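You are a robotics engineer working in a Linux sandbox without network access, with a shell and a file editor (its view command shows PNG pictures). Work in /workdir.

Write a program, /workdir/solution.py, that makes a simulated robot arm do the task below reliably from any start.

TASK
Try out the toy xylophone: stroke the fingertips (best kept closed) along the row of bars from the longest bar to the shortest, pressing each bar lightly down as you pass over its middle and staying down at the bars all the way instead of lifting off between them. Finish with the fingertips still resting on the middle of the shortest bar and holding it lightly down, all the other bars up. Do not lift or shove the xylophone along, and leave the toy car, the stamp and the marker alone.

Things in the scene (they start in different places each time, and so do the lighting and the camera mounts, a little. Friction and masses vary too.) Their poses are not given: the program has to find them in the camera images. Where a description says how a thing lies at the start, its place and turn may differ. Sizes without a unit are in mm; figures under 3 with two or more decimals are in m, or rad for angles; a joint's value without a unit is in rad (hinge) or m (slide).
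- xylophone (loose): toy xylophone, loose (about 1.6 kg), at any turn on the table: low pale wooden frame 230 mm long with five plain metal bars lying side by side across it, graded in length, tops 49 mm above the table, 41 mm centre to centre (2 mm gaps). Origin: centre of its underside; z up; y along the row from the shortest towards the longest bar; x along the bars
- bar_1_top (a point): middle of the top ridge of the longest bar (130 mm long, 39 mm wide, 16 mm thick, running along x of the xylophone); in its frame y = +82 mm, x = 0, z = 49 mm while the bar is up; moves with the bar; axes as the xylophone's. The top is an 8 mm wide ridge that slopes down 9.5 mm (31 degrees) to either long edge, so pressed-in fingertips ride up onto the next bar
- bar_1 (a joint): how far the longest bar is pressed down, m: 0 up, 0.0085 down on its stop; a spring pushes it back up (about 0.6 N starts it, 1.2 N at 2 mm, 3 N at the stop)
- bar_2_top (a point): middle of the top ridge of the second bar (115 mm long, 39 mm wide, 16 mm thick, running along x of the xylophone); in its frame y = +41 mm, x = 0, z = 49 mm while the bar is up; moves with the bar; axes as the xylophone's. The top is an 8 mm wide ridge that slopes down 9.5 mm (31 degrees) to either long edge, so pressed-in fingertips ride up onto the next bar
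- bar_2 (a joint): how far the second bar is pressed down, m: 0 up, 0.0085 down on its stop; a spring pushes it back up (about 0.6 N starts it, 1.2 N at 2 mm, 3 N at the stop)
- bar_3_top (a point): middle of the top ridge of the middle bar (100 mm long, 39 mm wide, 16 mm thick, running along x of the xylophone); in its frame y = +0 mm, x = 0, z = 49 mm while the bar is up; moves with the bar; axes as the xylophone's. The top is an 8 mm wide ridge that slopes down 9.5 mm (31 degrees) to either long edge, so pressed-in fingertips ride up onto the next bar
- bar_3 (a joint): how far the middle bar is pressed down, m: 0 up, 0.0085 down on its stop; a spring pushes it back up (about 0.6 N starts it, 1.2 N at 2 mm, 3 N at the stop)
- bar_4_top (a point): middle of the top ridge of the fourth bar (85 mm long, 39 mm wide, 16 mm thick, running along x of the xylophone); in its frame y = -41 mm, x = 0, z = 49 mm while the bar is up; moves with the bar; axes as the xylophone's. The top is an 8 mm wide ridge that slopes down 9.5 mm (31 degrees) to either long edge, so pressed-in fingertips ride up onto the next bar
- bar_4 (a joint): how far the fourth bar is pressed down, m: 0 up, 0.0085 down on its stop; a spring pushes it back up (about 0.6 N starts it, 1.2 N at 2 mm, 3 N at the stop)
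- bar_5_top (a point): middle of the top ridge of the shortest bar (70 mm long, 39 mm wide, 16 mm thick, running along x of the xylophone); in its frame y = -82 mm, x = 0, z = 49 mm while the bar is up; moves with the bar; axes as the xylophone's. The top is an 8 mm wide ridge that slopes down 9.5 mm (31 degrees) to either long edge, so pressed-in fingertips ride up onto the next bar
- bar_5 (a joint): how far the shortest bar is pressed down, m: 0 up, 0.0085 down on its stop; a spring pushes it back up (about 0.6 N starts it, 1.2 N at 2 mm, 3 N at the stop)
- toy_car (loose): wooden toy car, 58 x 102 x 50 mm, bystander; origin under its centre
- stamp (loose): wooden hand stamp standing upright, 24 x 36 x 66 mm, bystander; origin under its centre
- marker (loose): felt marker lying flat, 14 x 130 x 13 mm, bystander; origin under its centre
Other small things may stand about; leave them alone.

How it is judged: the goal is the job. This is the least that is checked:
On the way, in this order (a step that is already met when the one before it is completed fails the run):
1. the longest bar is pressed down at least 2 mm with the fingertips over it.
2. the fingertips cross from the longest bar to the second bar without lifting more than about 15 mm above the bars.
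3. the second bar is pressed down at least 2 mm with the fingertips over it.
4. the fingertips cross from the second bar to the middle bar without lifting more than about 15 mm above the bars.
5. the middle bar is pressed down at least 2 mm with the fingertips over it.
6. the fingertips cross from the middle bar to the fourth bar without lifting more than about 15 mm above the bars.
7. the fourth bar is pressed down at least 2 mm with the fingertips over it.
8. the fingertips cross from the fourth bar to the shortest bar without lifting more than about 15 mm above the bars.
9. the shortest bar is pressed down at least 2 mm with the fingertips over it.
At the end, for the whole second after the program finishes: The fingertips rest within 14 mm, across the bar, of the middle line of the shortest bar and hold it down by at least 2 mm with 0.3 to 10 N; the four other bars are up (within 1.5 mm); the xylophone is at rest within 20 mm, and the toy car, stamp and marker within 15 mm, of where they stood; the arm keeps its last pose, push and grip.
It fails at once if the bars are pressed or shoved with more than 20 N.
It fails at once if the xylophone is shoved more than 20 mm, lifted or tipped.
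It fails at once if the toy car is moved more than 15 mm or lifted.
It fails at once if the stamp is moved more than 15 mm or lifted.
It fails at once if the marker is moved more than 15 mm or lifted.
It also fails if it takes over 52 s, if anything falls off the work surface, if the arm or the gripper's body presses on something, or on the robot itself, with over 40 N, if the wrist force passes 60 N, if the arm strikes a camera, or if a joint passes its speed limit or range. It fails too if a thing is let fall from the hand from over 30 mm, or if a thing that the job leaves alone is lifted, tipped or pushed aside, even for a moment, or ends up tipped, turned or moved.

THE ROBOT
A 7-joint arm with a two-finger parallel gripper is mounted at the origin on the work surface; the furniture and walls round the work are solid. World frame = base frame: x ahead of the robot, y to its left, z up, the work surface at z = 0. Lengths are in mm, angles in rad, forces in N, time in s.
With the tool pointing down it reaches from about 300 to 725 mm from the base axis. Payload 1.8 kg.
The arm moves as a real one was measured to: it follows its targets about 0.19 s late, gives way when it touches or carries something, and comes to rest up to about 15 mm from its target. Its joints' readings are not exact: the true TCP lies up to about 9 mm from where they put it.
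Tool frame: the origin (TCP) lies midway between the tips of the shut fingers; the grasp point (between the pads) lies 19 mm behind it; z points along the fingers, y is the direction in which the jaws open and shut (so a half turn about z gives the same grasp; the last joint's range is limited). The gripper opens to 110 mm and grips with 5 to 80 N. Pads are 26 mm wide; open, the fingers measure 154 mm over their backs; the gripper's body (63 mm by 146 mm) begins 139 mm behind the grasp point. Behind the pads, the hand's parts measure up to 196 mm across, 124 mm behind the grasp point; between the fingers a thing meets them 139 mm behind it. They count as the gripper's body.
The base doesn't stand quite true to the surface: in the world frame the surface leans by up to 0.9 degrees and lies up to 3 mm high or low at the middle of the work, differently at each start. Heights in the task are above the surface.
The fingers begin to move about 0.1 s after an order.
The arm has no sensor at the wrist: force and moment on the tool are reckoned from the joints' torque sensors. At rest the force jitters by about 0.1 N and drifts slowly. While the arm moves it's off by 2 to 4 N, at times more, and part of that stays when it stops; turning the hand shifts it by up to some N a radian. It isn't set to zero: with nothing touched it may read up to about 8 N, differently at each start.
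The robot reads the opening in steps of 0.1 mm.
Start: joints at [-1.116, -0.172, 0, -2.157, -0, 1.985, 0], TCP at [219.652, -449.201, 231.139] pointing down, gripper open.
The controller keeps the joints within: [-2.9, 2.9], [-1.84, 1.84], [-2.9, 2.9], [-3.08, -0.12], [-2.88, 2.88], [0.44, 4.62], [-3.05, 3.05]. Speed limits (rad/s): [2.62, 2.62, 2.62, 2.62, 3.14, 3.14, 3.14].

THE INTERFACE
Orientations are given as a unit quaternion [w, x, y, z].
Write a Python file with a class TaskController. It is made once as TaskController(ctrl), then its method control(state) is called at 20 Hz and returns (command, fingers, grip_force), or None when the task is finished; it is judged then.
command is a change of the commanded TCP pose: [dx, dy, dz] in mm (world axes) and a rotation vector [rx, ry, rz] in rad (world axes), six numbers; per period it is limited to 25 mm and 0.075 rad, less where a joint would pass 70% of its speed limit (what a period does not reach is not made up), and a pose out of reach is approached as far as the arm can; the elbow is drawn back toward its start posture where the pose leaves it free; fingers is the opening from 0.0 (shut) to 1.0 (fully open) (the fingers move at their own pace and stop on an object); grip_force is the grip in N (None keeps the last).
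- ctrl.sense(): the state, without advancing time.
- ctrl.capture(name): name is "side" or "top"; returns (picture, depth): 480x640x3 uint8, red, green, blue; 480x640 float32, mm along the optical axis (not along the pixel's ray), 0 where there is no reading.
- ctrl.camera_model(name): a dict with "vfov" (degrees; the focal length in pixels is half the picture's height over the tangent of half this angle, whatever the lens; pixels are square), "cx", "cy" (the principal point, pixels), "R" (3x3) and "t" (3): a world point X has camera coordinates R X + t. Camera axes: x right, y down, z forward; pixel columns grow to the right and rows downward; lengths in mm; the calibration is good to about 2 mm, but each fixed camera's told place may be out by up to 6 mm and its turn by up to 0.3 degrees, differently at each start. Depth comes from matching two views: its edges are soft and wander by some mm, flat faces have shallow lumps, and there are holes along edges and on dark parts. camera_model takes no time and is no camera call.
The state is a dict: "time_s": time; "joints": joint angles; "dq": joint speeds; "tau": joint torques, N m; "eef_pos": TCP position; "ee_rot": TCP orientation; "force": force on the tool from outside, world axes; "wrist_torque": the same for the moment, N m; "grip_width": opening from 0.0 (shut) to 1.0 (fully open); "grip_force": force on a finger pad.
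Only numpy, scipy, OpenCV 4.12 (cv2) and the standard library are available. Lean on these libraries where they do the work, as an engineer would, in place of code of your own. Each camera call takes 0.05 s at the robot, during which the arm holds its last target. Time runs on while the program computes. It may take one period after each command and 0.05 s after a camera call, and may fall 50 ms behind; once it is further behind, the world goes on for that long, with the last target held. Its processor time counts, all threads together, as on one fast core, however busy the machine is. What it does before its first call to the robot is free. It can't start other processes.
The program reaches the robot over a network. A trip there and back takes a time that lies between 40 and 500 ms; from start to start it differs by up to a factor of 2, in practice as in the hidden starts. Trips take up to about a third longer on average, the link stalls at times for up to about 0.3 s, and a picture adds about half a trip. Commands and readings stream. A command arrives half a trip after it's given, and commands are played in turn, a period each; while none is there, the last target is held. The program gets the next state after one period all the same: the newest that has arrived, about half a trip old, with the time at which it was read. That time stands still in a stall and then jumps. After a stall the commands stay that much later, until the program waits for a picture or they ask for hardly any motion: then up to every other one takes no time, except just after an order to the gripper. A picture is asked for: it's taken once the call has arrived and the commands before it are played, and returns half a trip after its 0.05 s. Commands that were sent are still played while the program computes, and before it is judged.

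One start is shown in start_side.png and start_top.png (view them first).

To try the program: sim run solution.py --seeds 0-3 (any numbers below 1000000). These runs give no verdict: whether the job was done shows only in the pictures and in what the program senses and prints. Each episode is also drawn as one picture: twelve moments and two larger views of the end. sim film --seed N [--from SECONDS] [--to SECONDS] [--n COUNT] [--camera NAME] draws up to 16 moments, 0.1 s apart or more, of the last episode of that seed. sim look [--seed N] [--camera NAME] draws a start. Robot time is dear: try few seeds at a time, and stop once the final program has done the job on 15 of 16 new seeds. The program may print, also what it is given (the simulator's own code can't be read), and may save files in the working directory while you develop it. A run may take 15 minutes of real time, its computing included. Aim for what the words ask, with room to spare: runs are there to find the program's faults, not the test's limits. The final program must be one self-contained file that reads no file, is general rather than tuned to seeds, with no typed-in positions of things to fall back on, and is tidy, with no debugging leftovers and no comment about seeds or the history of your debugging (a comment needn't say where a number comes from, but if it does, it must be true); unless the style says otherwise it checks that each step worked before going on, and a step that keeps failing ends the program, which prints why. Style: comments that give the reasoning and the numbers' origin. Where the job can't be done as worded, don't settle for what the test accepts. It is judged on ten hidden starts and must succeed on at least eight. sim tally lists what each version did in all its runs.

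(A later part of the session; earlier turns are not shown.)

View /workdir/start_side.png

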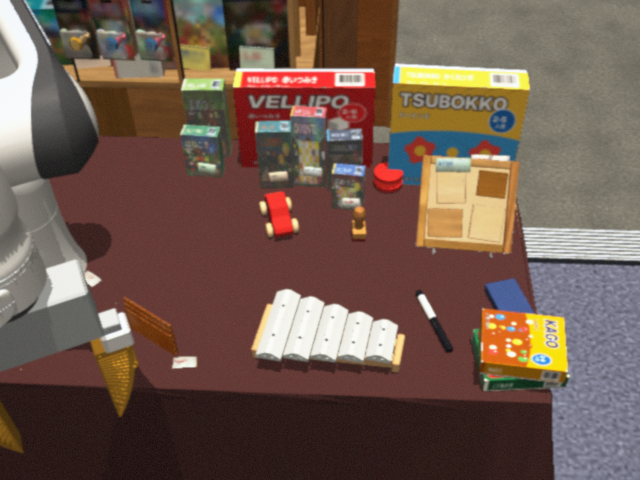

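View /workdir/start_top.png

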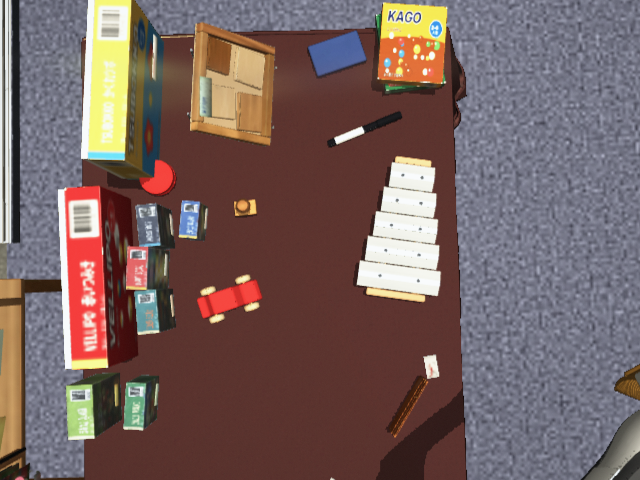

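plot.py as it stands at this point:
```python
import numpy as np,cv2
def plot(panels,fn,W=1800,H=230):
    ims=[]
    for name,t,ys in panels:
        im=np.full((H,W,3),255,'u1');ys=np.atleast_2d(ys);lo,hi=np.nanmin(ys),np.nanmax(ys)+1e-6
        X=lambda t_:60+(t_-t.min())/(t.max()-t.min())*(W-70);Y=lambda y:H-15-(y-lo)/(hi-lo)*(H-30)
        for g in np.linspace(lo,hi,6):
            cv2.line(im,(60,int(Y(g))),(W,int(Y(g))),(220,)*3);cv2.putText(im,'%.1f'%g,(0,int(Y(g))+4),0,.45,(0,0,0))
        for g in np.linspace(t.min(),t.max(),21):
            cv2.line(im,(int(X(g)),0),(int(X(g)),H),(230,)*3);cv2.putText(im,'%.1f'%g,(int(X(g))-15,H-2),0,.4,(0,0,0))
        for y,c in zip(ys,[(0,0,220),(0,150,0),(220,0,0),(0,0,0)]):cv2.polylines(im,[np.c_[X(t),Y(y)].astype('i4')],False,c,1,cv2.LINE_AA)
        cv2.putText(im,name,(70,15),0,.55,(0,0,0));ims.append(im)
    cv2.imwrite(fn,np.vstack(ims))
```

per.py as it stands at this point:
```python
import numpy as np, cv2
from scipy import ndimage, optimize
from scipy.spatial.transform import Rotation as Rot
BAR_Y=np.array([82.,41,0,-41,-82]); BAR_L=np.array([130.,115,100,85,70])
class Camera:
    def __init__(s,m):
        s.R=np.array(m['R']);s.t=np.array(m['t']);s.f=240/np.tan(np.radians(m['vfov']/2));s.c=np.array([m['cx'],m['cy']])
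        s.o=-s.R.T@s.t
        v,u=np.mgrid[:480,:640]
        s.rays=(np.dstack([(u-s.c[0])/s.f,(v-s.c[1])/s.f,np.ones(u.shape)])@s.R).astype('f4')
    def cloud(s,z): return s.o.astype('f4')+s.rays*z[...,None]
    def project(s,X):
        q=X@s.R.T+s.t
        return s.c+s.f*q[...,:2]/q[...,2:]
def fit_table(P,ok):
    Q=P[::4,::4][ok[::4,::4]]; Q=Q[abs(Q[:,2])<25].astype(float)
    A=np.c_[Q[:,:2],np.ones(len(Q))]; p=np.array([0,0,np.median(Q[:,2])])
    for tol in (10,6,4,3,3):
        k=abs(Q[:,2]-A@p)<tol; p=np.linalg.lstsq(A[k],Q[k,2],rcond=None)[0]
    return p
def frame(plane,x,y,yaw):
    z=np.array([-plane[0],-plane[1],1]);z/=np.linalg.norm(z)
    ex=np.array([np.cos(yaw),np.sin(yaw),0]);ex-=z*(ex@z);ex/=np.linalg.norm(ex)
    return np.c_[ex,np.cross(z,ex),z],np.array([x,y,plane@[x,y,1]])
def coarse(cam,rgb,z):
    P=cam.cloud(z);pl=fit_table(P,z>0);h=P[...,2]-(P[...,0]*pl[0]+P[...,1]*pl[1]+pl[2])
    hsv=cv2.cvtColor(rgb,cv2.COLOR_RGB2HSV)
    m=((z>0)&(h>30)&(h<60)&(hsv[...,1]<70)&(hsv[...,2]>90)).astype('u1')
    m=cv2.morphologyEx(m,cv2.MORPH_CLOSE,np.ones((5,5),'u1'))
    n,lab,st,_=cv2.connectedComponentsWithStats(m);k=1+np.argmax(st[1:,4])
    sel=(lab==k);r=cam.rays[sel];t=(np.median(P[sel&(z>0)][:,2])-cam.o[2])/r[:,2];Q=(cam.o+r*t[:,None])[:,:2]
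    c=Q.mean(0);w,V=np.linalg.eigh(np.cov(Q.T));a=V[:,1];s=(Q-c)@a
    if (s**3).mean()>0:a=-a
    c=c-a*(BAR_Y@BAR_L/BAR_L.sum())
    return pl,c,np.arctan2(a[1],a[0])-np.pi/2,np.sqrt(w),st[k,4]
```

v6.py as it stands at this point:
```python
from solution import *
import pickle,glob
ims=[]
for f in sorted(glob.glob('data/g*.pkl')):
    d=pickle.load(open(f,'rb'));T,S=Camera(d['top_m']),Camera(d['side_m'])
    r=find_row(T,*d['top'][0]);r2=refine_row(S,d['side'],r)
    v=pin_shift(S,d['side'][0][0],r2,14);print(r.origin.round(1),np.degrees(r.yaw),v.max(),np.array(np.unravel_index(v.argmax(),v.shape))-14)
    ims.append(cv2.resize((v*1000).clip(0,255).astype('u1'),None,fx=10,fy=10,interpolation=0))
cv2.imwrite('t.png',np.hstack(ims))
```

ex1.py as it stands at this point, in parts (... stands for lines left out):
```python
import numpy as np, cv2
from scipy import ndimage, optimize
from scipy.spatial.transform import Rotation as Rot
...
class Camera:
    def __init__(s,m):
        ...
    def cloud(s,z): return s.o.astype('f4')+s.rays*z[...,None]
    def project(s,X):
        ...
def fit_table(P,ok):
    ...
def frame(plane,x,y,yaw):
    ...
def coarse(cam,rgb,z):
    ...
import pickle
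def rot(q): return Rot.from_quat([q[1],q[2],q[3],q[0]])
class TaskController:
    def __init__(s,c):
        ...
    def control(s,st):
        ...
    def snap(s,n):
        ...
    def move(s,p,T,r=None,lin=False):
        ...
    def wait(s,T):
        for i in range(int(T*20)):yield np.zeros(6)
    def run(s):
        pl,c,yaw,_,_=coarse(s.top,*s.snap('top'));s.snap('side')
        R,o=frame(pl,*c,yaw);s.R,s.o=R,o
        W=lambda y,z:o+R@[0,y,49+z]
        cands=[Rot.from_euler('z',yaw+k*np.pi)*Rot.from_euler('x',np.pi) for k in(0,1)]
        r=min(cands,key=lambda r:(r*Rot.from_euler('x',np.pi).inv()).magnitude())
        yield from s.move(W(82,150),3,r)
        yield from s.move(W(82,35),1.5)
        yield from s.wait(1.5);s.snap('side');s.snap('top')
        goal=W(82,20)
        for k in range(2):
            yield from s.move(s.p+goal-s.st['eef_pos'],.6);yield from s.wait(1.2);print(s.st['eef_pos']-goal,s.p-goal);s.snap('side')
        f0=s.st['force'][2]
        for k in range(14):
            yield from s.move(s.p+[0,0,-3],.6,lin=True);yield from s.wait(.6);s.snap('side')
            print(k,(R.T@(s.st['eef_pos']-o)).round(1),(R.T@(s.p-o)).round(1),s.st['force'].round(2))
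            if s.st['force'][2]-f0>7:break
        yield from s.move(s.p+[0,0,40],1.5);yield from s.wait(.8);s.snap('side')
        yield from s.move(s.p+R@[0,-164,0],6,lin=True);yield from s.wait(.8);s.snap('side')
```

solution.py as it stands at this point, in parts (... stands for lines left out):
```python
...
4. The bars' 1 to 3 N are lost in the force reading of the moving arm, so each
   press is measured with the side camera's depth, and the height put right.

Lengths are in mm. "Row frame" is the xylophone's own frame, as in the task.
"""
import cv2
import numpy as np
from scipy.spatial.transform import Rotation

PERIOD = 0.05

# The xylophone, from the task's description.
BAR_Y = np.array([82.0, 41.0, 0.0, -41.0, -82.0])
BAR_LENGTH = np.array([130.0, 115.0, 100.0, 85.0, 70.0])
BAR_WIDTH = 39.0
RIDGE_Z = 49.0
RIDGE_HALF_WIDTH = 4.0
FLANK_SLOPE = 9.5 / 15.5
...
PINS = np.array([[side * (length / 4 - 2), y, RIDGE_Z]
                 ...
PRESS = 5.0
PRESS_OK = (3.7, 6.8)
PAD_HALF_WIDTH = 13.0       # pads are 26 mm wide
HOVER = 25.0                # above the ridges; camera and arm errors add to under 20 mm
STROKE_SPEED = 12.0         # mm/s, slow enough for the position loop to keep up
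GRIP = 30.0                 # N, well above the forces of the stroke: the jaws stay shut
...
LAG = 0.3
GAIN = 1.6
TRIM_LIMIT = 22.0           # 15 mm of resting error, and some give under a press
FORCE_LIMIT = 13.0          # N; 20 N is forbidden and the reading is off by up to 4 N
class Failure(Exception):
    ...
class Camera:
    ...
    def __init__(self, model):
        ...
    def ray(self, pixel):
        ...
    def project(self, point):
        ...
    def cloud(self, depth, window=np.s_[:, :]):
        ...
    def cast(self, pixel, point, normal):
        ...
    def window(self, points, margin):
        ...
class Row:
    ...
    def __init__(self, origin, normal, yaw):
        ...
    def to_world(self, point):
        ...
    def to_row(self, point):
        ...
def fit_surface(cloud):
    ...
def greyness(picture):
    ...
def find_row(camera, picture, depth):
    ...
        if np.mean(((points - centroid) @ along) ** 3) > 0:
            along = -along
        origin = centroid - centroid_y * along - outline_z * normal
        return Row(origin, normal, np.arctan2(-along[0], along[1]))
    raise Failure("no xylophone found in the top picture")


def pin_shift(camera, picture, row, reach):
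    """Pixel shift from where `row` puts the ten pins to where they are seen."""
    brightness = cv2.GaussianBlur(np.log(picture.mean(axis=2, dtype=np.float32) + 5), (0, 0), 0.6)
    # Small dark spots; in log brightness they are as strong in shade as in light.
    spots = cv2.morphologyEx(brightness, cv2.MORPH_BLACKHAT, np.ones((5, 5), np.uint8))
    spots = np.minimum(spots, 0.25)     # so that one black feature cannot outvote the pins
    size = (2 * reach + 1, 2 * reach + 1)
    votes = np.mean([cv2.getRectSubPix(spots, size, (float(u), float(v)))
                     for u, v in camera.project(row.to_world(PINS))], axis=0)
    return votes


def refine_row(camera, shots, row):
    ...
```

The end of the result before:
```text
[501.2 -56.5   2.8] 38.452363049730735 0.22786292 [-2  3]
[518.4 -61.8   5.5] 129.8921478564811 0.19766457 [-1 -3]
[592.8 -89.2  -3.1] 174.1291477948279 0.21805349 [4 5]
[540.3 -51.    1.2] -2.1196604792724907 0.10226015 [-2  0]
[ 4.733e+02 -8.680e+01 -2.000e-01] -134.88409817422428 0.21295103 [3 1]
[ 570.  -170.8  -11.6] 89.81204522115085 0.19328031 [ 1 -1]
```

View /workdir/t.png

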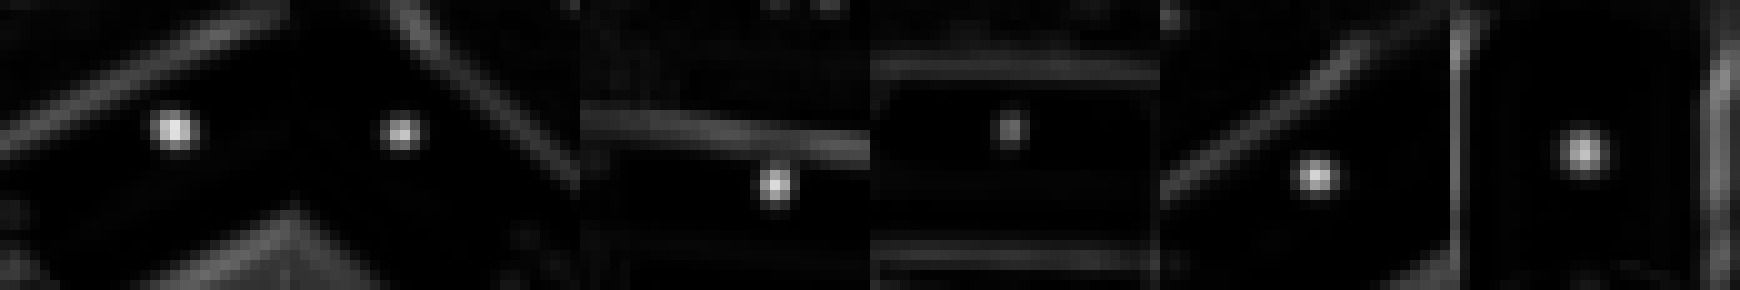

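```bash
cd /workdir; python3 - <<'E'
s=open('solution.py').read()
s=s[:s.index('def pin_shift')]
s+='''def pin_correction(camera, picture, row):
    """Move in the plane of the ridges that puts `row` on the pins; None if unseen."""
    brightness = np.log(picture.mean(axis=2, dtype=np.float32) + 5)   # alike in light and shade
    brightness = cv2.GaussianBlur(brightness, (0, 0), 0.6)
    # A pin, 3 pixels across, is darker than all round it; a gap between bars is not.
    ring = cv2.circle(np.zeros((7, 7), np.uint8), (3, 3), 3, 1)
    spots = np.clip(cv2.erode(brightness, ring) - brightness, 0, 0.3)
    reach = 14              # pixels, 23 mm: both cameras' calibration errors together
    size = (2 * reach + 1, 2 * reach + 1)
    votes = np.mean([cv2.getRectSubPix(spots, size, (float(u), float(v)))
                     for u, v in camera.project(row.to_world(PINS))], axis=0)
    if votes.max() < 0.03:
        return None
    blobs, _ = ndimage.label(votes > votes.max() / 2)
    shift = np.array(ndimage.center_of_mass(votes, blobs, blobs.flat[votes.argmax()]))[::-1] - reach
    middle = row.to_world([0, 0, RIDGE_Z])
    return camera.cast(camera.project(middle) + shift, middle, row.normal) - middle


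def refine_row(camera, shots, row):
    """Restate the xylophone's pose as the side camera sees it."""
    surface, normal = np.mean([fit_surface(camera.cloud(depth)) for _, depth in shots], axis=0)
    origin = row.origin + ((surface - row.origin) @ normal) * normal
    # Each camera has its own tilt error, so their mean is nearer the truth.
    normal = (normal + row.normal) / np.linalg.norm(normal + row.normal)
    picture = np.mean([picture for picture, _ in shots], axis=0)
    correction = pin_correction(camera, picture, Row(origin, normal, row.yaw))
    if correction is None:
        raise Failure("the side camera does not show the bars where the top camera does")
    return Row(origin + correction, normal, row.yaw)


def find_fingertips(camera, shots, tcp, tool):
    """Where the camera sees the TCP that the arm reads as `tcp`; None if unseen.

    The shut fingers must turn their flat side, a triangle, to the camera, with
    the bars behind its apex. Depth gives that side's plane and colour the apex.
    """
    facing = tool[:, 0] * np.sign(tool[:, 0] @ (camera.position - tcp))
    window = camera.window(np.array([tcp, tcp - 60 * tool[:, 2]]), 35)
    corner = np.array([window[1].start, window[0].start])
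    picture = np.mean([picture[window] for picture, _ in shots], axis=0).astype(np.uint8)
    clouds = np.array([camera.cloud(depth, window) for _, depth in shots])

    hsv = cv2.cvtColor(picture, cv2.COLOR_RGB2HSV)
    ochre = cv2.inRange(hsv, (10, 110, 30), (30, 255, 255)) > 0
    # The frame and the stamp are ochre too, but well behind the fingers.
    near = (abs((clouds - tcp) @ facing - PAD_HALF_WIDTH) < 22).any(axis=0)
    face = ndimage.binary_erosion(ochre & near, iterations=5)   # clear of depth's soft edges
    labels, count = ndimage.label(face)
    if count == 0:
        return None
    face = labels == 1 + np.bincount(labels[face] - 1).argmax()
    if face.sum() < 150:
        return None
    plane = tcp + np.nanmedian((clouds[:, face] - tcp) @ facing) * facing

    # Follow the colour from the face down to the apex, in tool coordinates.
    outline = ndimage.binary_dilation(face, iterations=18, mask=ochre)
    points = (camera.cast(np.argwhere(outline)[:, ::-1] + corner, plane, facing) - plane) @ tool
    apex = np.sort(points[:, 2])[-3]
    sideways = points[points[:, 2] > apex - 20, 1].mean()
    return plane + tool @ [0, sideways, apex] - PAD_HALF_WIDTH * facing


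class PressGauge:
    """Measures how far each bar is down, against pictures of the untouched bars."""

    def __init__(self, camera, row, shots):
        self.camera, self.row = camera, row
        corners = [[x, y, RIDGE_Z] for x in (-70, 70) for y in (-105, 105)]
        self.window = camera.window(row.to_world(corners), 15)
        self.reference = [self.points(depth) for _, depth in shots]

    def points(self, depth):
        return self.row.to_row(self.camera.cloud(depth, self.window))

    @staticmethod
    def level(clouds, clear, bar):
        """Median height of the points over a bar's nominal top; NaN if too few."""
        x, y, z = np.concatenate([cloud[clear] for cloud in clouds]).T
        y = abs(y - BAR_Y[bar])
        above = z - RIDGE_Z + FLANK_SLOPE * np.maximum(y - RIDGE_HALF_WIDTH, 0)
        # 6 mm in from the bar's edges, where depth is soft.
        on_bar = (abs(x) < BAR_LENGTH[bar] / 2 - 6) & (y < BAR_WIDTH / 2 - 6) & (abs(above + 4) < 15)
        return np.median(above[on_bar]) if on_bar.sum() > 25 * len(clouds) else np.nan

    def measure(self, shots):
        """Press of the five bars; NaN for a bar that the hand hides."""
        clouds = [self.points(depth) for _, depth in shots]
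        hand = np.all([cloud[..., 2] > RIDGE_Z + 10 for cloud in clouds], axis=0)
        coloured = greyness(shots[-1][0][self.window]) < 0.55
        clear = ~ndimage.binary_dilation(hand | coloured, iterations=3)
        # The same pixels before and now, so that depth's own distortions cancel.
        return np.array([self.level(self.reference, clear, bar) - self.level(clouds, clear, bar)
                         for bar in range(len(BAR_Y))])


def pointing_down(yaw):
    """Tool orientation with the fingers straight down and tool x at `yaw`."""
    return Rotation.from_euler("xz", [np.pi, yaw])


class TaskController:
    """Plays the job as a generator that yields one arm command per period."""

    def __init__(self, ctrl):
        self.ctrl = ctrl
        self.top = Camera(ctrl.camera_model("top"))
        self.side = Camera(ctrl.camera_model("side"))
        self.steps = self.job()
        self.state = None
        self.goal = self.turn = None    # wanted TCP pose, in terms of the arm's readings
        self.trim = np.zeros(3)         # what the position loop adds to the goal
        self.trail = []                 # recent (time, goal), to allow for the arm's lag
        self.force_zero = None          # force reading in free air above the bars
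        self.overloads = 0
        self.row = self.gauge = None
        self.offset = np.zeros(3)       # arm's reading minus side camera's, at the TCP

    def control(self, state):
        self.state = state
        try:
            self.watch_force()
            return next(self.steps), 0.0, GRIP
        except StopIteration:
            return None
        except Failure as failure:
            print("Giving up:", failure)
            self.steps = self.retreat()
            self.force_zero = None
            return np.zeros(6), 0.0, GRIP

    # Motion

    def orientation(self):
        return Rotation.from_quat(np.roll(self.state["ee_rot"], -1))

    def watch_force(self):
        if self.force_zero is None:
            return
        force = np.linalg.norm(self.state["force"] - self.force_zero)
        self.overloads = self.overloads + 1 if force > FORCE_LIMIT else 0
        if self.overloads >= 2:         # a single sample may be noise
            raise Failure(f"the fingertips met {force:.0f} N")

    def step(self, goal, turn, servo):
        """Command for one period: on to the next goal, with the position loop's share."""
        now, trim = self.state["time_s"], self.trim
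        fresh = not self.trail or now > self.trail[-1][0]   # not so in a stall of the link
        if servo and fresh and self.trail:
            times, goals = zip(*self.trail)
            due = [np.interp(now - LAG, times, axis) for axis in np.transpose(goals)]
            error = np.clip(due - self.state["eef_pos"], -6, 6)
            trim = np.clip(trim + GAIN * PERIOD * error, -TRIM_LIMIT, TRIM_LIMIT)
        if fresh:
            self.trail = self.trail[-20:] + [(now, goal)]
        command = np.r_[goal + trim - self.goal - self.trim, (turn * self.turn.inv()).as_rotvec()]
        self.goal, self.turn, self.trim = goal, turn, trim
        return command

    def travel(self, goal, turn):
        """Smooth move through free air, well inside the arm's speed limits."""
        start, start_turn = self.goal, self.turn
        swing = (turn * start_turn.inv()).as_rotvec()
        duration = max(np.linalg.norm(goal - start) / 170, np.linalg.norm(swing) / 0.7, 0.8)
        for u in np.linspace(0, 1, int(duration / PERIOD) + 1)[1:]:
            u = u * u * (3 - 2 * u)
            yield self.step(start + u * (goal - start),
                            Rotation.from_rotvec(u * swing) * start_turn, servo=False)

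    def glide(self, goal, speed):
        """Slow straight move; the position loop takes out the joints' friction and give."""
        count = int(np.ceil(np.linalg.norm(goal - self.goal) / (speed * PERIOD)))
        for point in np.linspace(self.goal, goal, count + 1)[1:]:
            yield self.step(point, self.turn, servo=True)

    def hold(self, duration, servo=True):
        for _ in range(round(duration / PERIOD)):
            yield self.step(self.goal, self.turn, servo)

    def retreat(self):
        """Take the load off the bars after a failure."""
        if self.goal is not None:
            yield from self.travel(self.goal + [0, 0, HOVER], self.turn)

    def over_bar(self, bar, height):
        """Arm reading that puts the fingertips `height` above the middle of a bar."""
        return self.row.to_world([0, BAR_Y[bar], RIDGE_Z + height]) + self.offset

    # The job

    def look(self, count):
        """Side pictures. Depth's lumps differ from one to the next, so several are averaged."""
        return [self.ctrl.capture("side") for _ in range(count)]

    def locate(self):
        for attempts_left in (2, 1, 0):
            try:
                row = find_row(self.top, *self.ctrl.capture("top"))
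                shots = self.look(5)
                self.row = refine_row(self.side, shots, row)
                self.gauge = PressGauge(self.side, self.row, shots)
                return
            except Failure:
                if not attempts_left:
                    raise

    def calibrate(self, yaw):
        """Show the side camera the fingertips against the bars, and learn the offset."""
        middle = self.row.to_world([0, 0, RIDGE_Z])
        sight = (self.side.position - middle) / (self.side.position - middle)[2]
        spot = middle + 1.3 * HOVER * sight
        # Cross the table at the start height, above whatever stands on it.
        yield from self.travel(np.r_[spot[:2], self.goal[2]], pointing_down(yaw))
        yield from self.travel(spot, self.turn)
        for _ in range(3):
            yield from self.hold(0.3, servo=False)
            yield from self.hold(0.6)
            yield from self.hold(0.4, servo=False)
            if self.state["grip_width"] > 0.03:
                problem = "the fingers do not shut"
                continue
            shots = self.look(4)
            tcp = self.state["eef_pos"]
            seen = find_fingertips(self.side, shots, tcp, self.orientation().as_matrix())
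            # The arm's 9 mm and the camera's 6 mm and 0.3 degrees come to 22 mm at worst.
            if seen is not None and np.linalg.norm(tcp - seen) < 24:
                self.offset = tcp - seen
                return
            problem = "the side camera does not find the fingertips"
        raise Failure(problem)

    def confirm_press(self, bar):
        """Check that the bar under the fingertips is lightly down; if not, make it so."""
        start_height = self.offset[2]
        for _ in range(6):
            presses = self.gauge.measure(self.look(2))
            press = presses[bar]
            if np.isnan(press):
                continue
            # The arm may not be at its goal yet; only the rest is an error of the offset.
            behind = (self.ctrl.sense()["eef_pos"] - self.over_bar(bar, -PRESS))[2]
            error = np.clip(press + behind - PRESS, -3, 3)
            if PRESS_OK[0] <= press <= PRESS_OK[1]:
                self.offset[2] += error / 2     # half: the other half may be noise
                return presses
            self.offset[2] += error
            if abs(self.offset[2] - start_height) > 10:
                break
            yield from self.glide(self.over_bar(bar, -PRESS), STROKE_SPEED / 2)
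            yield from self.hold(0.8)
        raise Failure(f"bar {bar + 1} cannot be seen pressed lightly down ({press:.1f} mm)")

    def job(self):
        self.locate()
        self.goal, self.turn = np.array(self.state["eef_pos"]), self.orientation()

        # The shut fingertips are a thin edge along tool x. Laid along the bars it touches
        # one bar at a time. Of the two such turns, take the one nearer mid-range of joint 7.
        bearing = np.arctan2(self.row.origin[1], self.row.origin[0])
        yaw = bearing + (self.row.yaw - bearing + np.pi / 2) % np.pi - np.pi / 2
        view = self.side.position - self.row.origin
        facing = np.arctan2(view[1], view[0])
        facing = yaw + (facing - yaw + np.pi / 2) % np.pi - np.pi / 2
        yield from self.calibrate(facing)

        yield from self.travel(self.over_bar(0, HOVER), pointing_down(yaw))
        yield from self.hold(0.3, servo=False)
        self.force_zero = np.array(self.state["force"])
        yield from self.glide(self.over_bar(0, 5), STROKE_SPEED)
        yield from self.glide(self.over_bar(0, -PRESS), STROKE_SPEED / 2)
        yield from self.hold(0.6)
        yield from self.confirm_press(0)

        for bar in range(1, len(BAR_Y)):
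            yield from self.glide(self.over_bar(bar, -PRESS), STROKE_SPEED)
            yield from self.hold(0.2)
            yield from self.confirm_press(bar)

        yield from self.hold(1.0)
        yield from self.hold(0.4, servo=False)
        yield from self.confirm_press(len(BAR_Y) - 1)
'''
s=s.replace("from scipy.spatial","from scipy import ndimage\nfrom scipy.spatial")
open('solution.py','w').write(s)
E
cat > devtail.py <<'E'

import pickle as _pk
_Base=TaskController
_ff=find_fingertips
def find_fingertips(*a):
    r=_ff(*a);print('tip offset',None if r is None else (a[2]-r).round(1));return r
_pm=PressGauge.measure
_PR=[]
def _m(self,shots):
    r=_pm(self,shots);_PR.append(r);return r
PressGauge.measure=_m
class TaskController(_Base):
    def __init__(s,c):
        super().__init__(c);s.log=[];s.pics=[]
    def look(s,n):
        r=super().look(n);s.pics.append((len(s.log),s.ctrl.sense(),r,s.offset.copy()));return r
    def control(s,st):
        n=len(_PR);r=super().control(st)
        for p in _PR[n:]:print('t %.1f'%st['time_s'],p.round(1),'tip',s.row.to_row(s.pics[-1][1]['eef_pos']-s.pics[-1][3]).round(1),'off',s.offset.round(1))
        if s.goal is not None:s.log.append((st,s.goal.copy(),s.trim.copy(),s.offset.copy()))
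        if r is None and s.row is not None:
            s.look(2);s.log.append((s.ctrl.sense(),s.goal.copy(),s.trim.copy(),s.offset.copy()))
            k='%d'%abs(s.top.t[0]*100);print('key',k,'row',s.row.origin.round(),round(np.degrees(s.row.yaw)))
            _pk.dump(dict(log=s.log,pics=s.pics,side=s.ctrl.camera_model('side'),row=(s.row.origin,s.row.normal,s.row.yaw),f0=s.force_zero),open('/workdir/data/r_%s.pkl'%k,'wb'))
        return r
E
cat > v6.py <<'E'
from solution import *
import pickle,glob,time
for f in sorted(glob.glob('data/g*.pkl')):
    d=pickle.load(open(f,'rb'));T,S=Camera(d['top_m']),Camera(d['side_m'])
    t=time.time();r=find_row(T,*d['top'][0]);r2=refine_row(S,d['side'],r)
    g=PressGauge(S,r2,d['side'][:1]);t1=time.time();m=g.measure(d['side'][1:]);print(r.origin.round(1),r2.origin.round(1),m.round(1),[round(g.level(g.reference,np.ones(g.reference[0].shape[:2],bool),b),1) for b in range(5)],t1-t,time.time()-t1)
E
python3 v6.py; cat solution.py devtail.py > dev.py; sim run dev.py --seeds 3
```

```text
[501.2 -56.5   2.8] [505.5 -52.9  -6.6] [ 0.   0.3  0.9 -1.   0.1] [np.float64(-0.4), np.float64(0.2), np.float64(-1.1), np.float64(-1.4), np.float64(-1.9)] 0.10334634780883789 0.010103225708007812
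[518.4 -61.8   5.5] [512.9 -59.6   0.6] [ 0.2 -1.6 -0.7 -1.3 -0.6] [np.float64(0.5), np.float64(-0.2), np.float64(0.7), np.float64(-1.2), np.float64(-2.3)] 0.07465195655822754 0.011723041534423828
[592.8 -89.2  -3.1] [600.7 -97.3  -6.8] [ 1.3 -0.3 -0.7 -1.6 -0.8] [np.float64(0.6), np.float64(-0.4), np.float64(0.2), np.float64(-0.1), np.float64(1.1)] 0.08729338645935059 0.012463092803955078
[540.3 -51.    1.2] [539.6 -47.6   1.2] [ 0.5 -0.5  0.4 -0.4  0.6] [np.float64(-1.6), np.float64(-2.2), np.float64(-1.8), np.float64(-1.1), np.float64(-1.5)] 0.05640769004821777 0.007784605026245117
[ 4.733e+02 -8.680e+01 -2.000e-01] [475.9 -93.    5.2] [-0.9 -1.  -0.3 -1.3  0.1] [np.float64(-1.0), np.float64(0.1), np.float64(0.0), np.float64(-1.3), np.float64(-0.8)] 0.06808686256408691 0.01690983772277832
[ 570.  -170.8  -11.6] [ 568.  -172.6    2.4] [-1.5 -1.6  0.2  0.1 -0.1] [np.float64(-1.1), np.float64(-1.9), np.float64(-0.9), np.float64(-0.7), np.float64(0.5)] 0.07292985916137695 0.009207725524902344
seed 3: ran (32.17 s, 0.06 s of it while the program computed)
  peaks (forces smoothed over 0.04 s; joint_speed as a share of its limit): {'wrist_N': 10.86, 'joint_speed': 0.4}
  printed:
    tip offset [ 0.5 -4.5  5. ]
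    t 12.8 [ 6.7 -0.1  0.2  0.3  0.1] tip [ 0.1 82.8 44.3] off [ 0.5 -4.5  6. ]
    t 16.8 [-0.2  5.9 -0.  -0.1  0.6] tip [ 2.  47.3 43.4] off [ 0.5 -4.5  6.1]
    t 20.9 [ 0.   0.8  5.4 -0.2  0.5] tip [ 1.3  6.5 43.6] off [ 0.5 -4.5  6.1]
    t 24.8 [ 0.  -0.1 -0.1  5.3 -0.3] tip [  1.1 -34.7  43.5] off [ 0.5 -4.5  6. ]
    t 28.7 [-0.1 -0.1  0.  -0.6  6.3] tip [  0.4 -75.7  43.3] off [ 0.5 -4.5  6.2]
    t 30.3 [-0.   0.2 -0.2  0.3  6.6] tip [  0.2 -76.5  42.7] off [ 0.5 -4.5  6.4]
    key 449 row [505. -53.  -7.] 38
seed 3 drawn, picture: /workdir/pics/film_8_3.png
1 run
```

```bash
cd /workdir; cat > an.py <<'E'
from solution import *;from plot import plot
import pickle,sys
def spots(rgb):
    b=cv2.GaussianBlur(np.log(rgb.mean(2,dtype='f4')+5),(0,0),.6)
    return cv2.morphologyEx(b,cv2.MORPH_BLACKHAT,np.ones((5,5),'u1'))
def peak(B,uv,r):
    u,v=np.round(uv).astype(int);w=B[v-r:v+r+1,u-r:u+r+1];j,i=np.unravel_index(w.argmax(),w.shape);u+=i-r;v+=j-r
    w=B[v-2:v+3,u-2:u+3];m=w.max();w=np.maximum(w-.4*m,0);j,i=ndimage.center_of_mass(w);return np.array([u+i-2,v+j-2])
def analyse(k,show=True):
    d=pickle.load(open('data/r_%s.pkl'%k,'rb'));row=Row(*d['row']);cam=Camera(d['side']);L=d['log']
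    t=np.array([l[0]['time_s'] for l in L]);off=np.array([l[3] for l in L])
    p=row.to_row(np.array([l[0]['eef_pos'] for l in L])-off);g=row.to_row(np.array([l[1] for l in L])-off);tr=np.array([l[2] for l in L])@row.axes
    f0=d['f0'] if d['f0'] is not None else L[0][0]['force']
    F=(np.array([l[0]['force'] for l in L])-f0)@row.axes;m=np.arange(len(t))>np.argmax(p[:,2]<65)
    if show:plot([('z',t[m],np.array([p[m,2],g[m,2],RIDGE_Z-FLANK_SLOPE*np.maximum(abs(p[m,1,None]-BAR_Y).min(1)-4,0)]).clip(0,56)),('xy err',t[m],(p-g)[m,:2].T),('trim',t[m],tr[m].T),('F',t[m],F[m].T)],'p.png')
    mean=lambda sh:np.mean([s[0] for s in sh],0)
    uv0=cam.project(row.to_world(PINS));dn=cam.project(row.to_world(PINS-[0,0,1]))-uv0
    B=spots(mean(d['pics'][0][2]));ref=np.array([peak(B,u,2) for u in uv0]);ims=[]
    for i,st,sh,o in d['pics'][1:]:
        X=st['eef_pos']-o;q=row.to_row(X);bar=abs(q[1]-BAR_Y).argmin();B=spots(mean(sh))
        cur=np.array([peak(B,u+(5*k if j//2==bar and q[2]<50 else 0),2) for j,(u,k) in enumerate(zip(ref,dn))])
        sl=row.to_row(cam.cast(cur,row.to_world([0,0,49]),row.normal))-row.to_row(cam.cast(ref,row.to_world([0,0,49]),row.normal))
        slide=np.median(np.delete(sl,[2*bar,2*bar+1],0),0)[:2]
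        print(' ',k,'bar',bar+1,'pin press',(((cur-ref)*dn).sum(1)/(dn*dn).sum(1))[2*bar:2*bar+2].round(1),'slide',slide.round(1),'tip',q.round(1))
        cc=cam.project(X).round();im=cv2.resize(cv2.getRectSubPix(sh[-1][0],(91,91),tuple(map(float,cc))),None,fx=5,fy=5,interpolation=cv2.INTER_CUBIC)[...,::-1].copy()
        Rt=Rotation.from_quat(np.roll(st['ee_rot'],-1)).as_matrix()
        if q[2]<50:cv2.polylines(im,[((cam.project(X+np.outer([-13,13],Rt[:,0]))-cc+45.5)*5).astype('i4')],False,(255,0,0),1)
        ims.append(im)
    return ims
if __name__=='__main__':
    ims=analyse(sys.argv[1]);ims=(ims[:1]+ims[1:][-7:]+[ims[0]*0]*8)[:8]
    cv2.imwrite('t.png',np.vstack([np.hstack(ims[:4]),np.hstack(ims[4:])]))
E
python3 an.py 449
```

View /workdir/p.png

View /workdir/t.png

```text
  449 bar 4 pin press [0.2 0.1] slide [0.2 0.1] tip [-17.3 -24.   80.3]
  449 bar 1 pin press [7.  5.9] slide [0. 0.] tip [ 0.1 82.8 44.3]
  449 bar 2 pin press [6.2 6.3] slide [0.2 0. ] tip [ 2.  47.3 43.4]
  449 bar 3 pin press [5.9 5.7] slide [0.2 0.1] tip [ 1.3  6.5 43.6]
  449 bar 4 pin press [6.1 6.8] slide [ 0.2 -0.2] tip [  1.1 -34.7  43.5]
  449 bar 5 pin press [7.3 7.3] slide [0. 0.] tip [  0.4 -75.7  43.3]
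  449 bar 5 pin press [7.8 8.2] slide [-0.  0.] tip [  0.2 -76.5  42.7]
  449 bar 5 pin press [7.8 8.2] slide [-0.1  0. ] tip [  0.2 -76.5  42.6]
```

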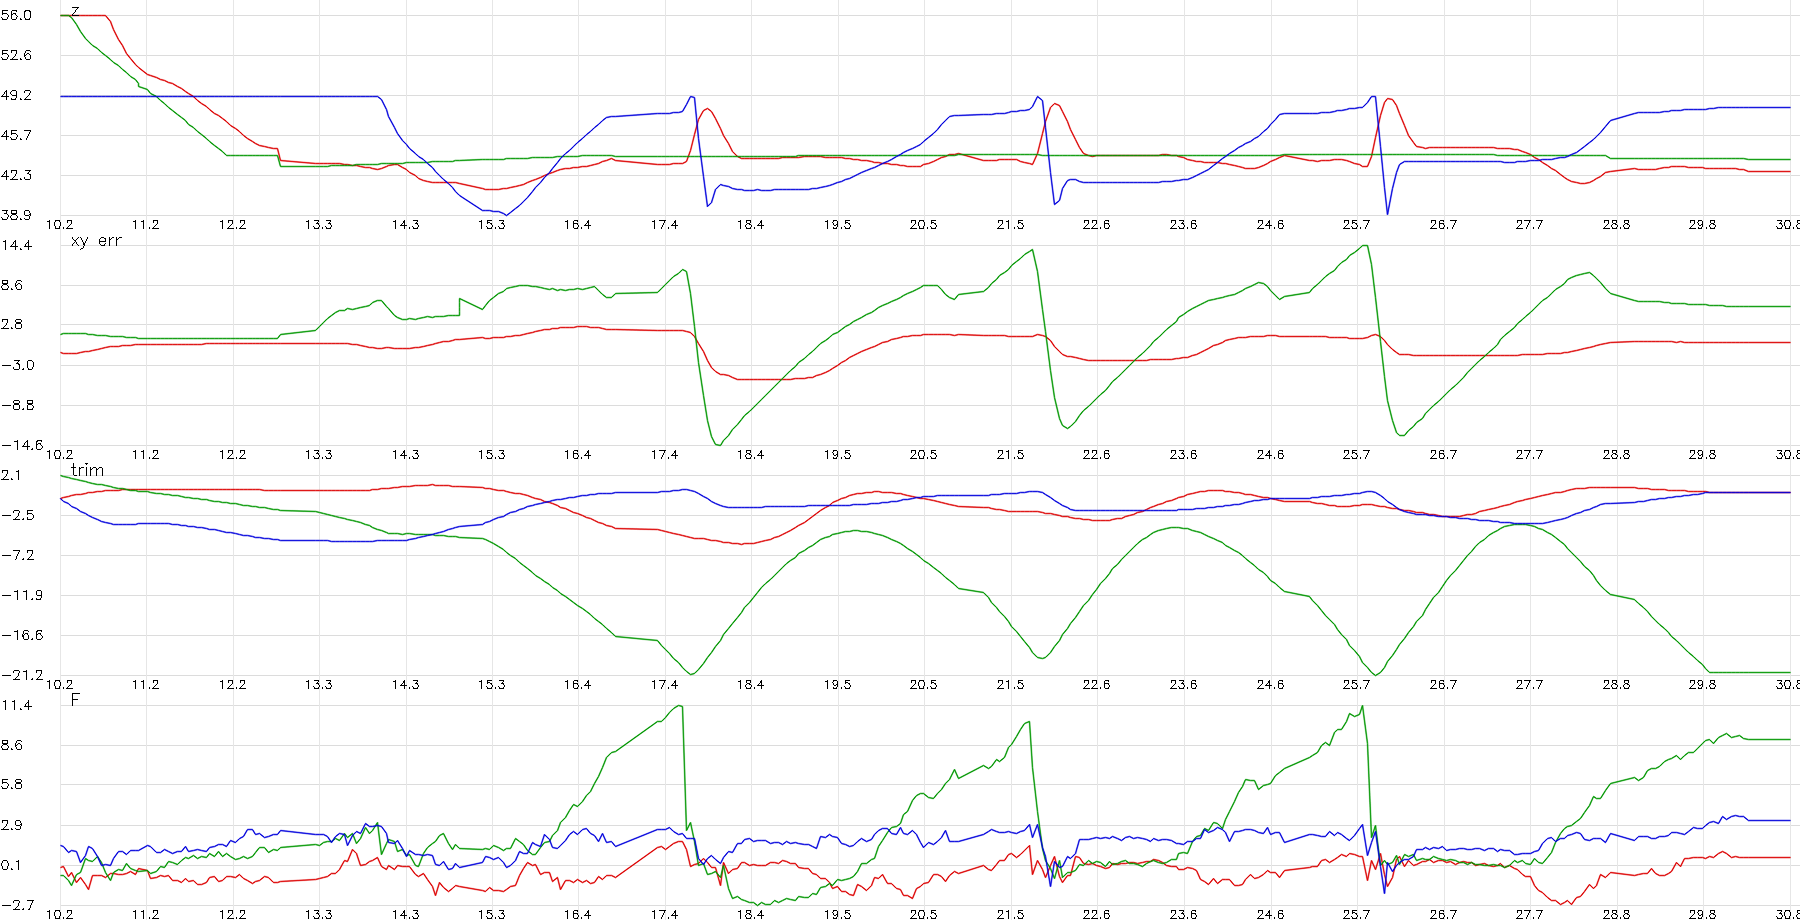

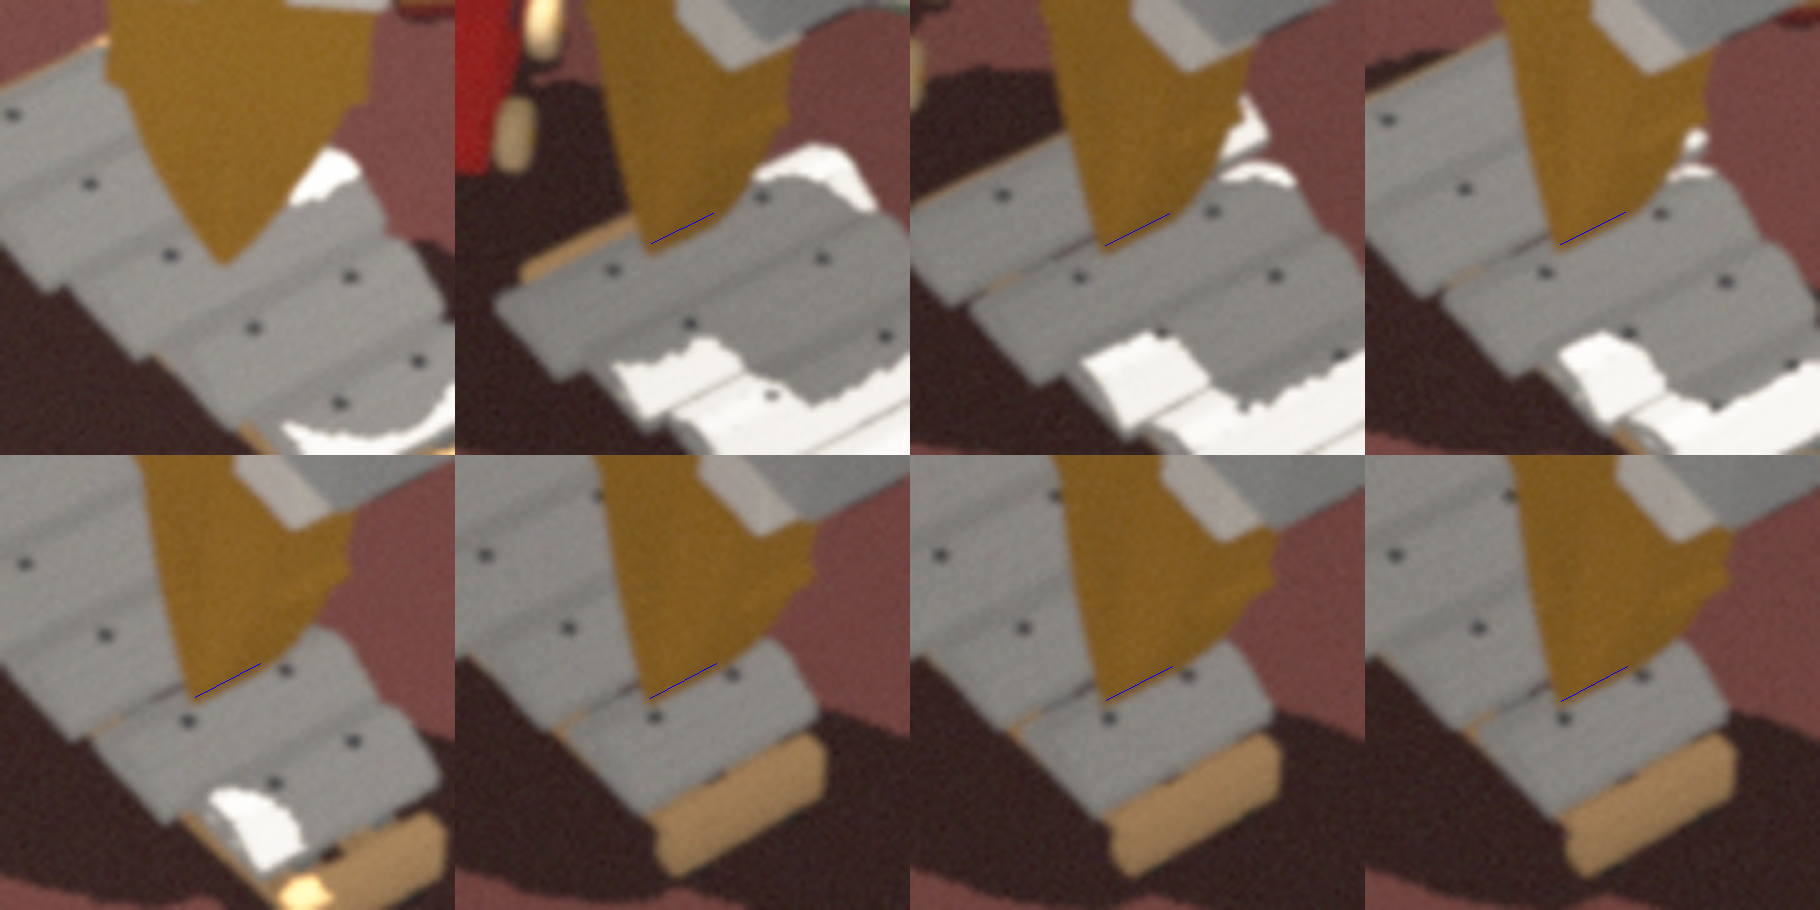

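```bash
cd /workdir; cat > fit.py <<'E'
import numpy as np,pickle
from scipy.spatial.transform import Rotation as Rot
from scipy.optimize import least_squares
from plot import plot
DH=[(0,.333,0),(0,0,-1),(0,.316,1),(.0825,0,1),(-.0825,.384,-1),(0,0,1),(.088,0,1)]
def fk(q):
    T=np.eye(4);o=[];z=[]
    for (a,d,al),t in zip(DH,q):
        ca,sa=np.cos(al*np.pi/2),np.sin(al*np.pi/2);c,s=np.cos(t),np.sin(t)
        T=T@np.array([[c,-s,0,a],[s*ca,c*ca,-sa,-d*sa],[s*sa,c*sa,ca,d*ca],[0,0,0,1]]);o.append(T[:3,3]);z.append(T[:3,2])
    return T,np.array(o),np.array(z)
def jac(o,z,p): return np.vstack([np.cross(z,p-o).T,z.T])
if __name__=='__main__':
    d=pickle.load(open('data/e1_449.pkl','rb'));L=d['log']
    for i in(0,50,300,-1):
        T,o,z=fk(L[i][0]['joints']);print(T[:3,:3].T@(L[i][0]['eef_pos']/1e3-T[:3,3]))
    t=np.array([l[0]['time_s'] for l in L]);q=np.array([l[0]['joints'] for l in L]);E=[];DQ=[]
    for l in L:
        T,o,z=fk(l[0]['joints']);J=jac(o,z,l[0]['eef_pos']/1e3)
        e=np.r_[(l[1]-l[0]['eef_pos'])/1e3,(Rot.from_quat(l[2])*Rot.from_quat(np.roll(l[0]['ee_rot'],-1)).inv()).as_rotvec()];DQ.append(np.linalg.pinv(J)@e)
    DQ=np.array(DQ);m=t>4
    plot([('j%d'%(j+1),t[m],np.array([q[m,j],q[m,j]+DQ[m,j]])*1e3) for j in range(7)],'p.png',H=170)
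    for tt in(6.2,10,15.6,19.7,31.2,38.3):
        i=np.argmin(abs(t-tt));T,o,z=fk(q[i]);J=jac(o,z,T[:3,3]+.107*T[:3,2])
        K=np.diag([40,30,50,25,35,25,10.])+J.T@np.diag([750,750,750,15,15,15.])@J
        print(tt,(DQ[i]*1e3).round(1),(K@DQ[i]).round(2))
E
python3 fit.py
```

View /workdir/p.png

```text
[ 7.47358683e-17 -7.47557804e-16  3.48300000e-01]
[ 4.17785348e-16 -7.10362680e-16  3.48300000e-01]
[ 5.89705828e-16 -6.78420872e-16  3.48300000e-01]
[ 4.83998783e-16 -5.53029189e-16  3.48300000e-01]
6.2 [ -2.   -5.9   4.1 -16.3 -16.7  24.3  19.3] [ 0.01  0.27  0.33 -1.48 -0.66  0.47  0.28]
10 [ -1.7  -4.9   3.3 -15.3 -18.   24.3  20.4] [ 0.02  0.3   0.28 -1.38 -0.7   0.49  0.29]
15.6 [ -1.3  -3.3   2.8 -17.8 -18.7  27.8  20.9] [ 0.05  0.84  0.26 -2.01 -0.71  0.43  0.29]
19.7 [ -0.9  -2.6   2.2 -17.7 -19.2  28.3  21.3] [ 0.07  0.91  0.23 -2.04 -0.73  0.44  0.29]
31.2 [ -2.2 -21.2   2.3  -2.3 -20.  -31.8  21.5] [-0.12 -2.34  0.1   0.55 -0.75 -0.88  0.3 ]
38.3 [ -4.6   8.   -1.2  17.4  -1.6 -29.5 -18.4] [-1.33  0.43 -1.2   0.72 -0.25 -0.85 -0.39]
```

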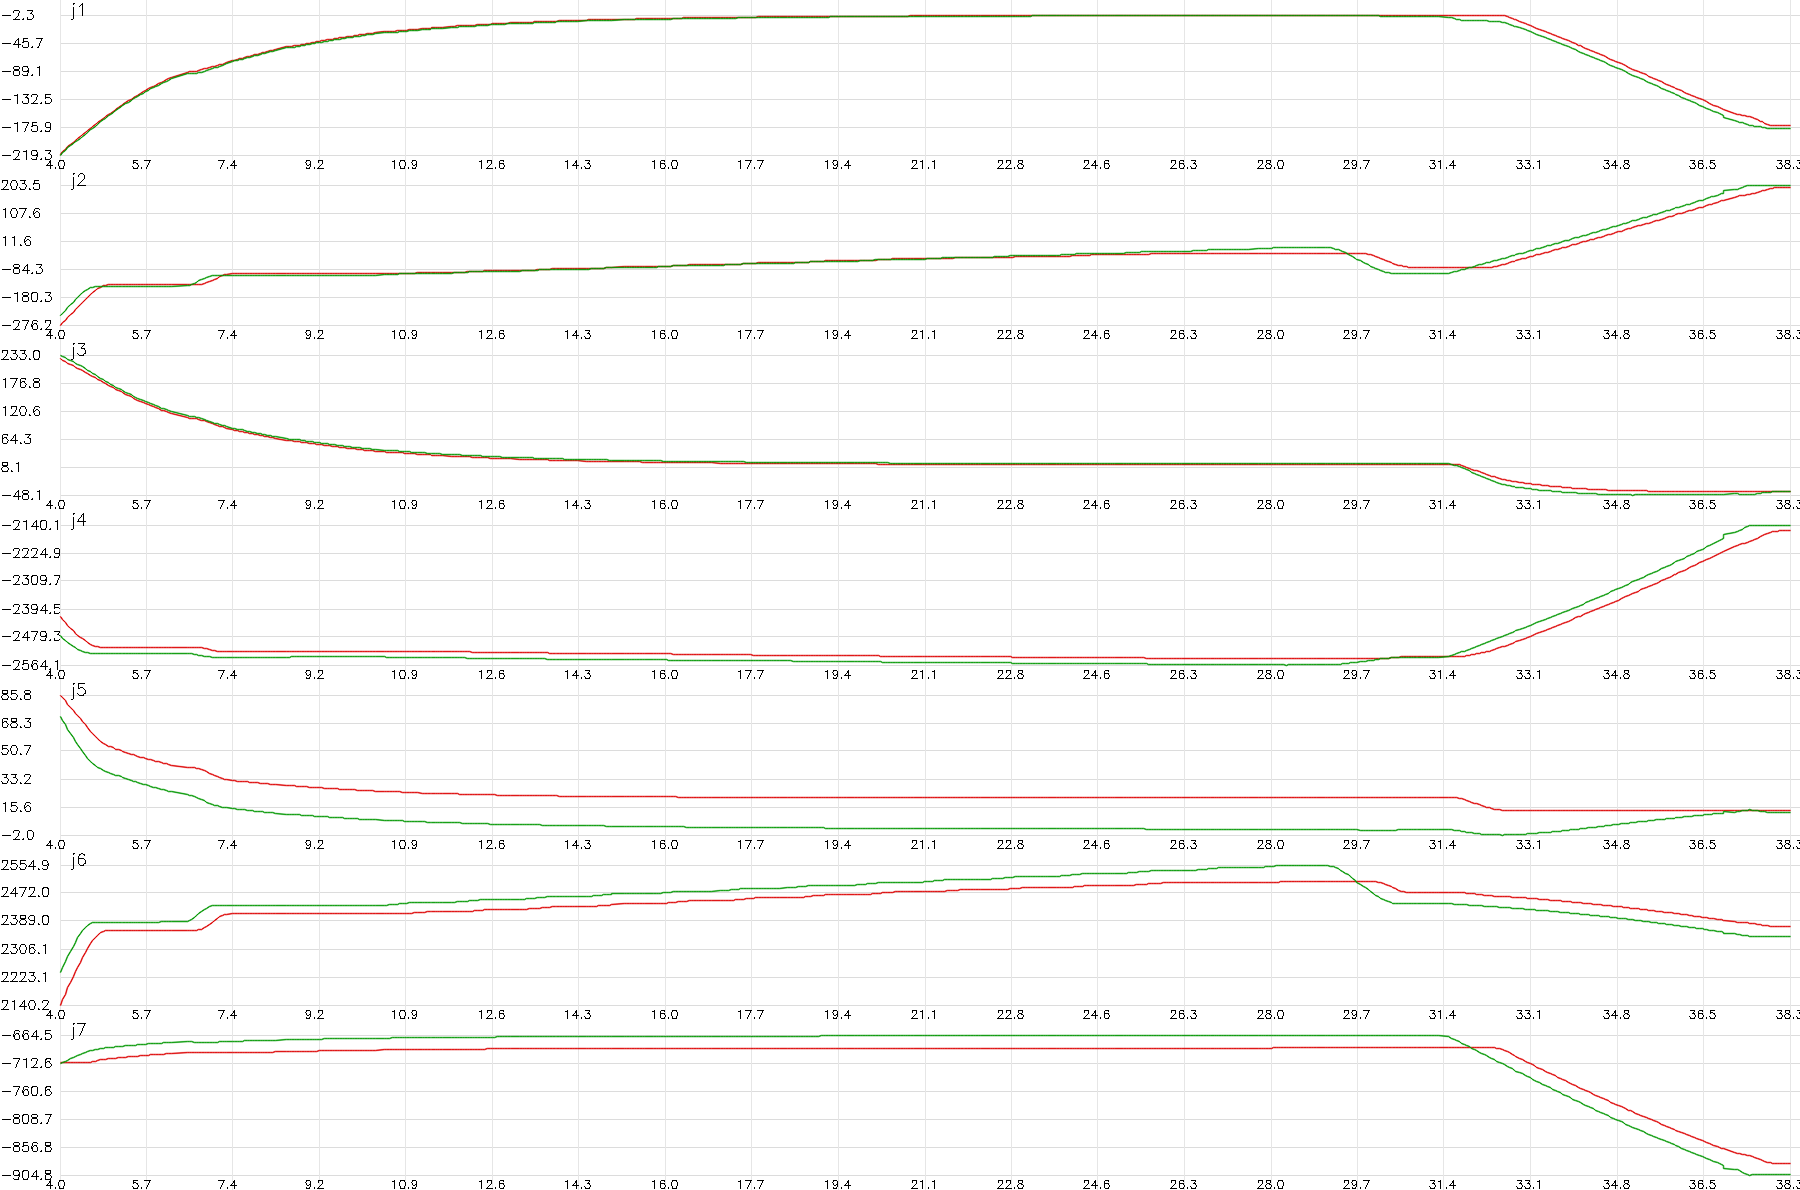

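```bash
cd /workdir; python3 - <<'E'
s=open('ex1.py').read()
s=s[:s.index('    def run(s):')].replace('e1_','e2_')+'''    def run(s):
        s.R=np.eye(3);s.o=np.zeros(3)
        r=Rot.from_euler('xz',[np.pi,0.3])
        yield from s.move(np.array([480.,-100,230]),2.5,r)
        yield from s.move(np.array([480.,-100,130]),1.2)
        yield from s.wait(3)
        for base in(0,1):
            for d in([0,0,25],[0,0,-30],[35,0,0],[0,0,20],[-35,0,0],[0,0,-20],[0,35,0],[0,-40,0],[25,25,15],[-25,20,-15]):
                yield from s.move(s.p+d,np.linalg.norm(d)/20,lin=True);yield from s.wait(.4)
            if not base:yield from s.move(np.array([630.,-130,135]),1.5)
'''
open('ex2.py','w').write(s)
E
sim run ex2.py --seeds 1; ls data
```

```text
seed 1: ran (48.84 s)
  peaks (forces smoothed over 0.04 s; joint_speed as a share of its limit): {'wrist_N': 0.79, 'joint_speed': 0.23}
seed 1 drawn, picture: /workdir/pics/film_9_1.png
1 run
e1_449.pkl
e2_587.pkl
g0_449.pkl
g1_109.pkl
g2_587.pkl
g3_507.pkl
g4_255.pkl
g5_318.pkl
r_449.pkl
```

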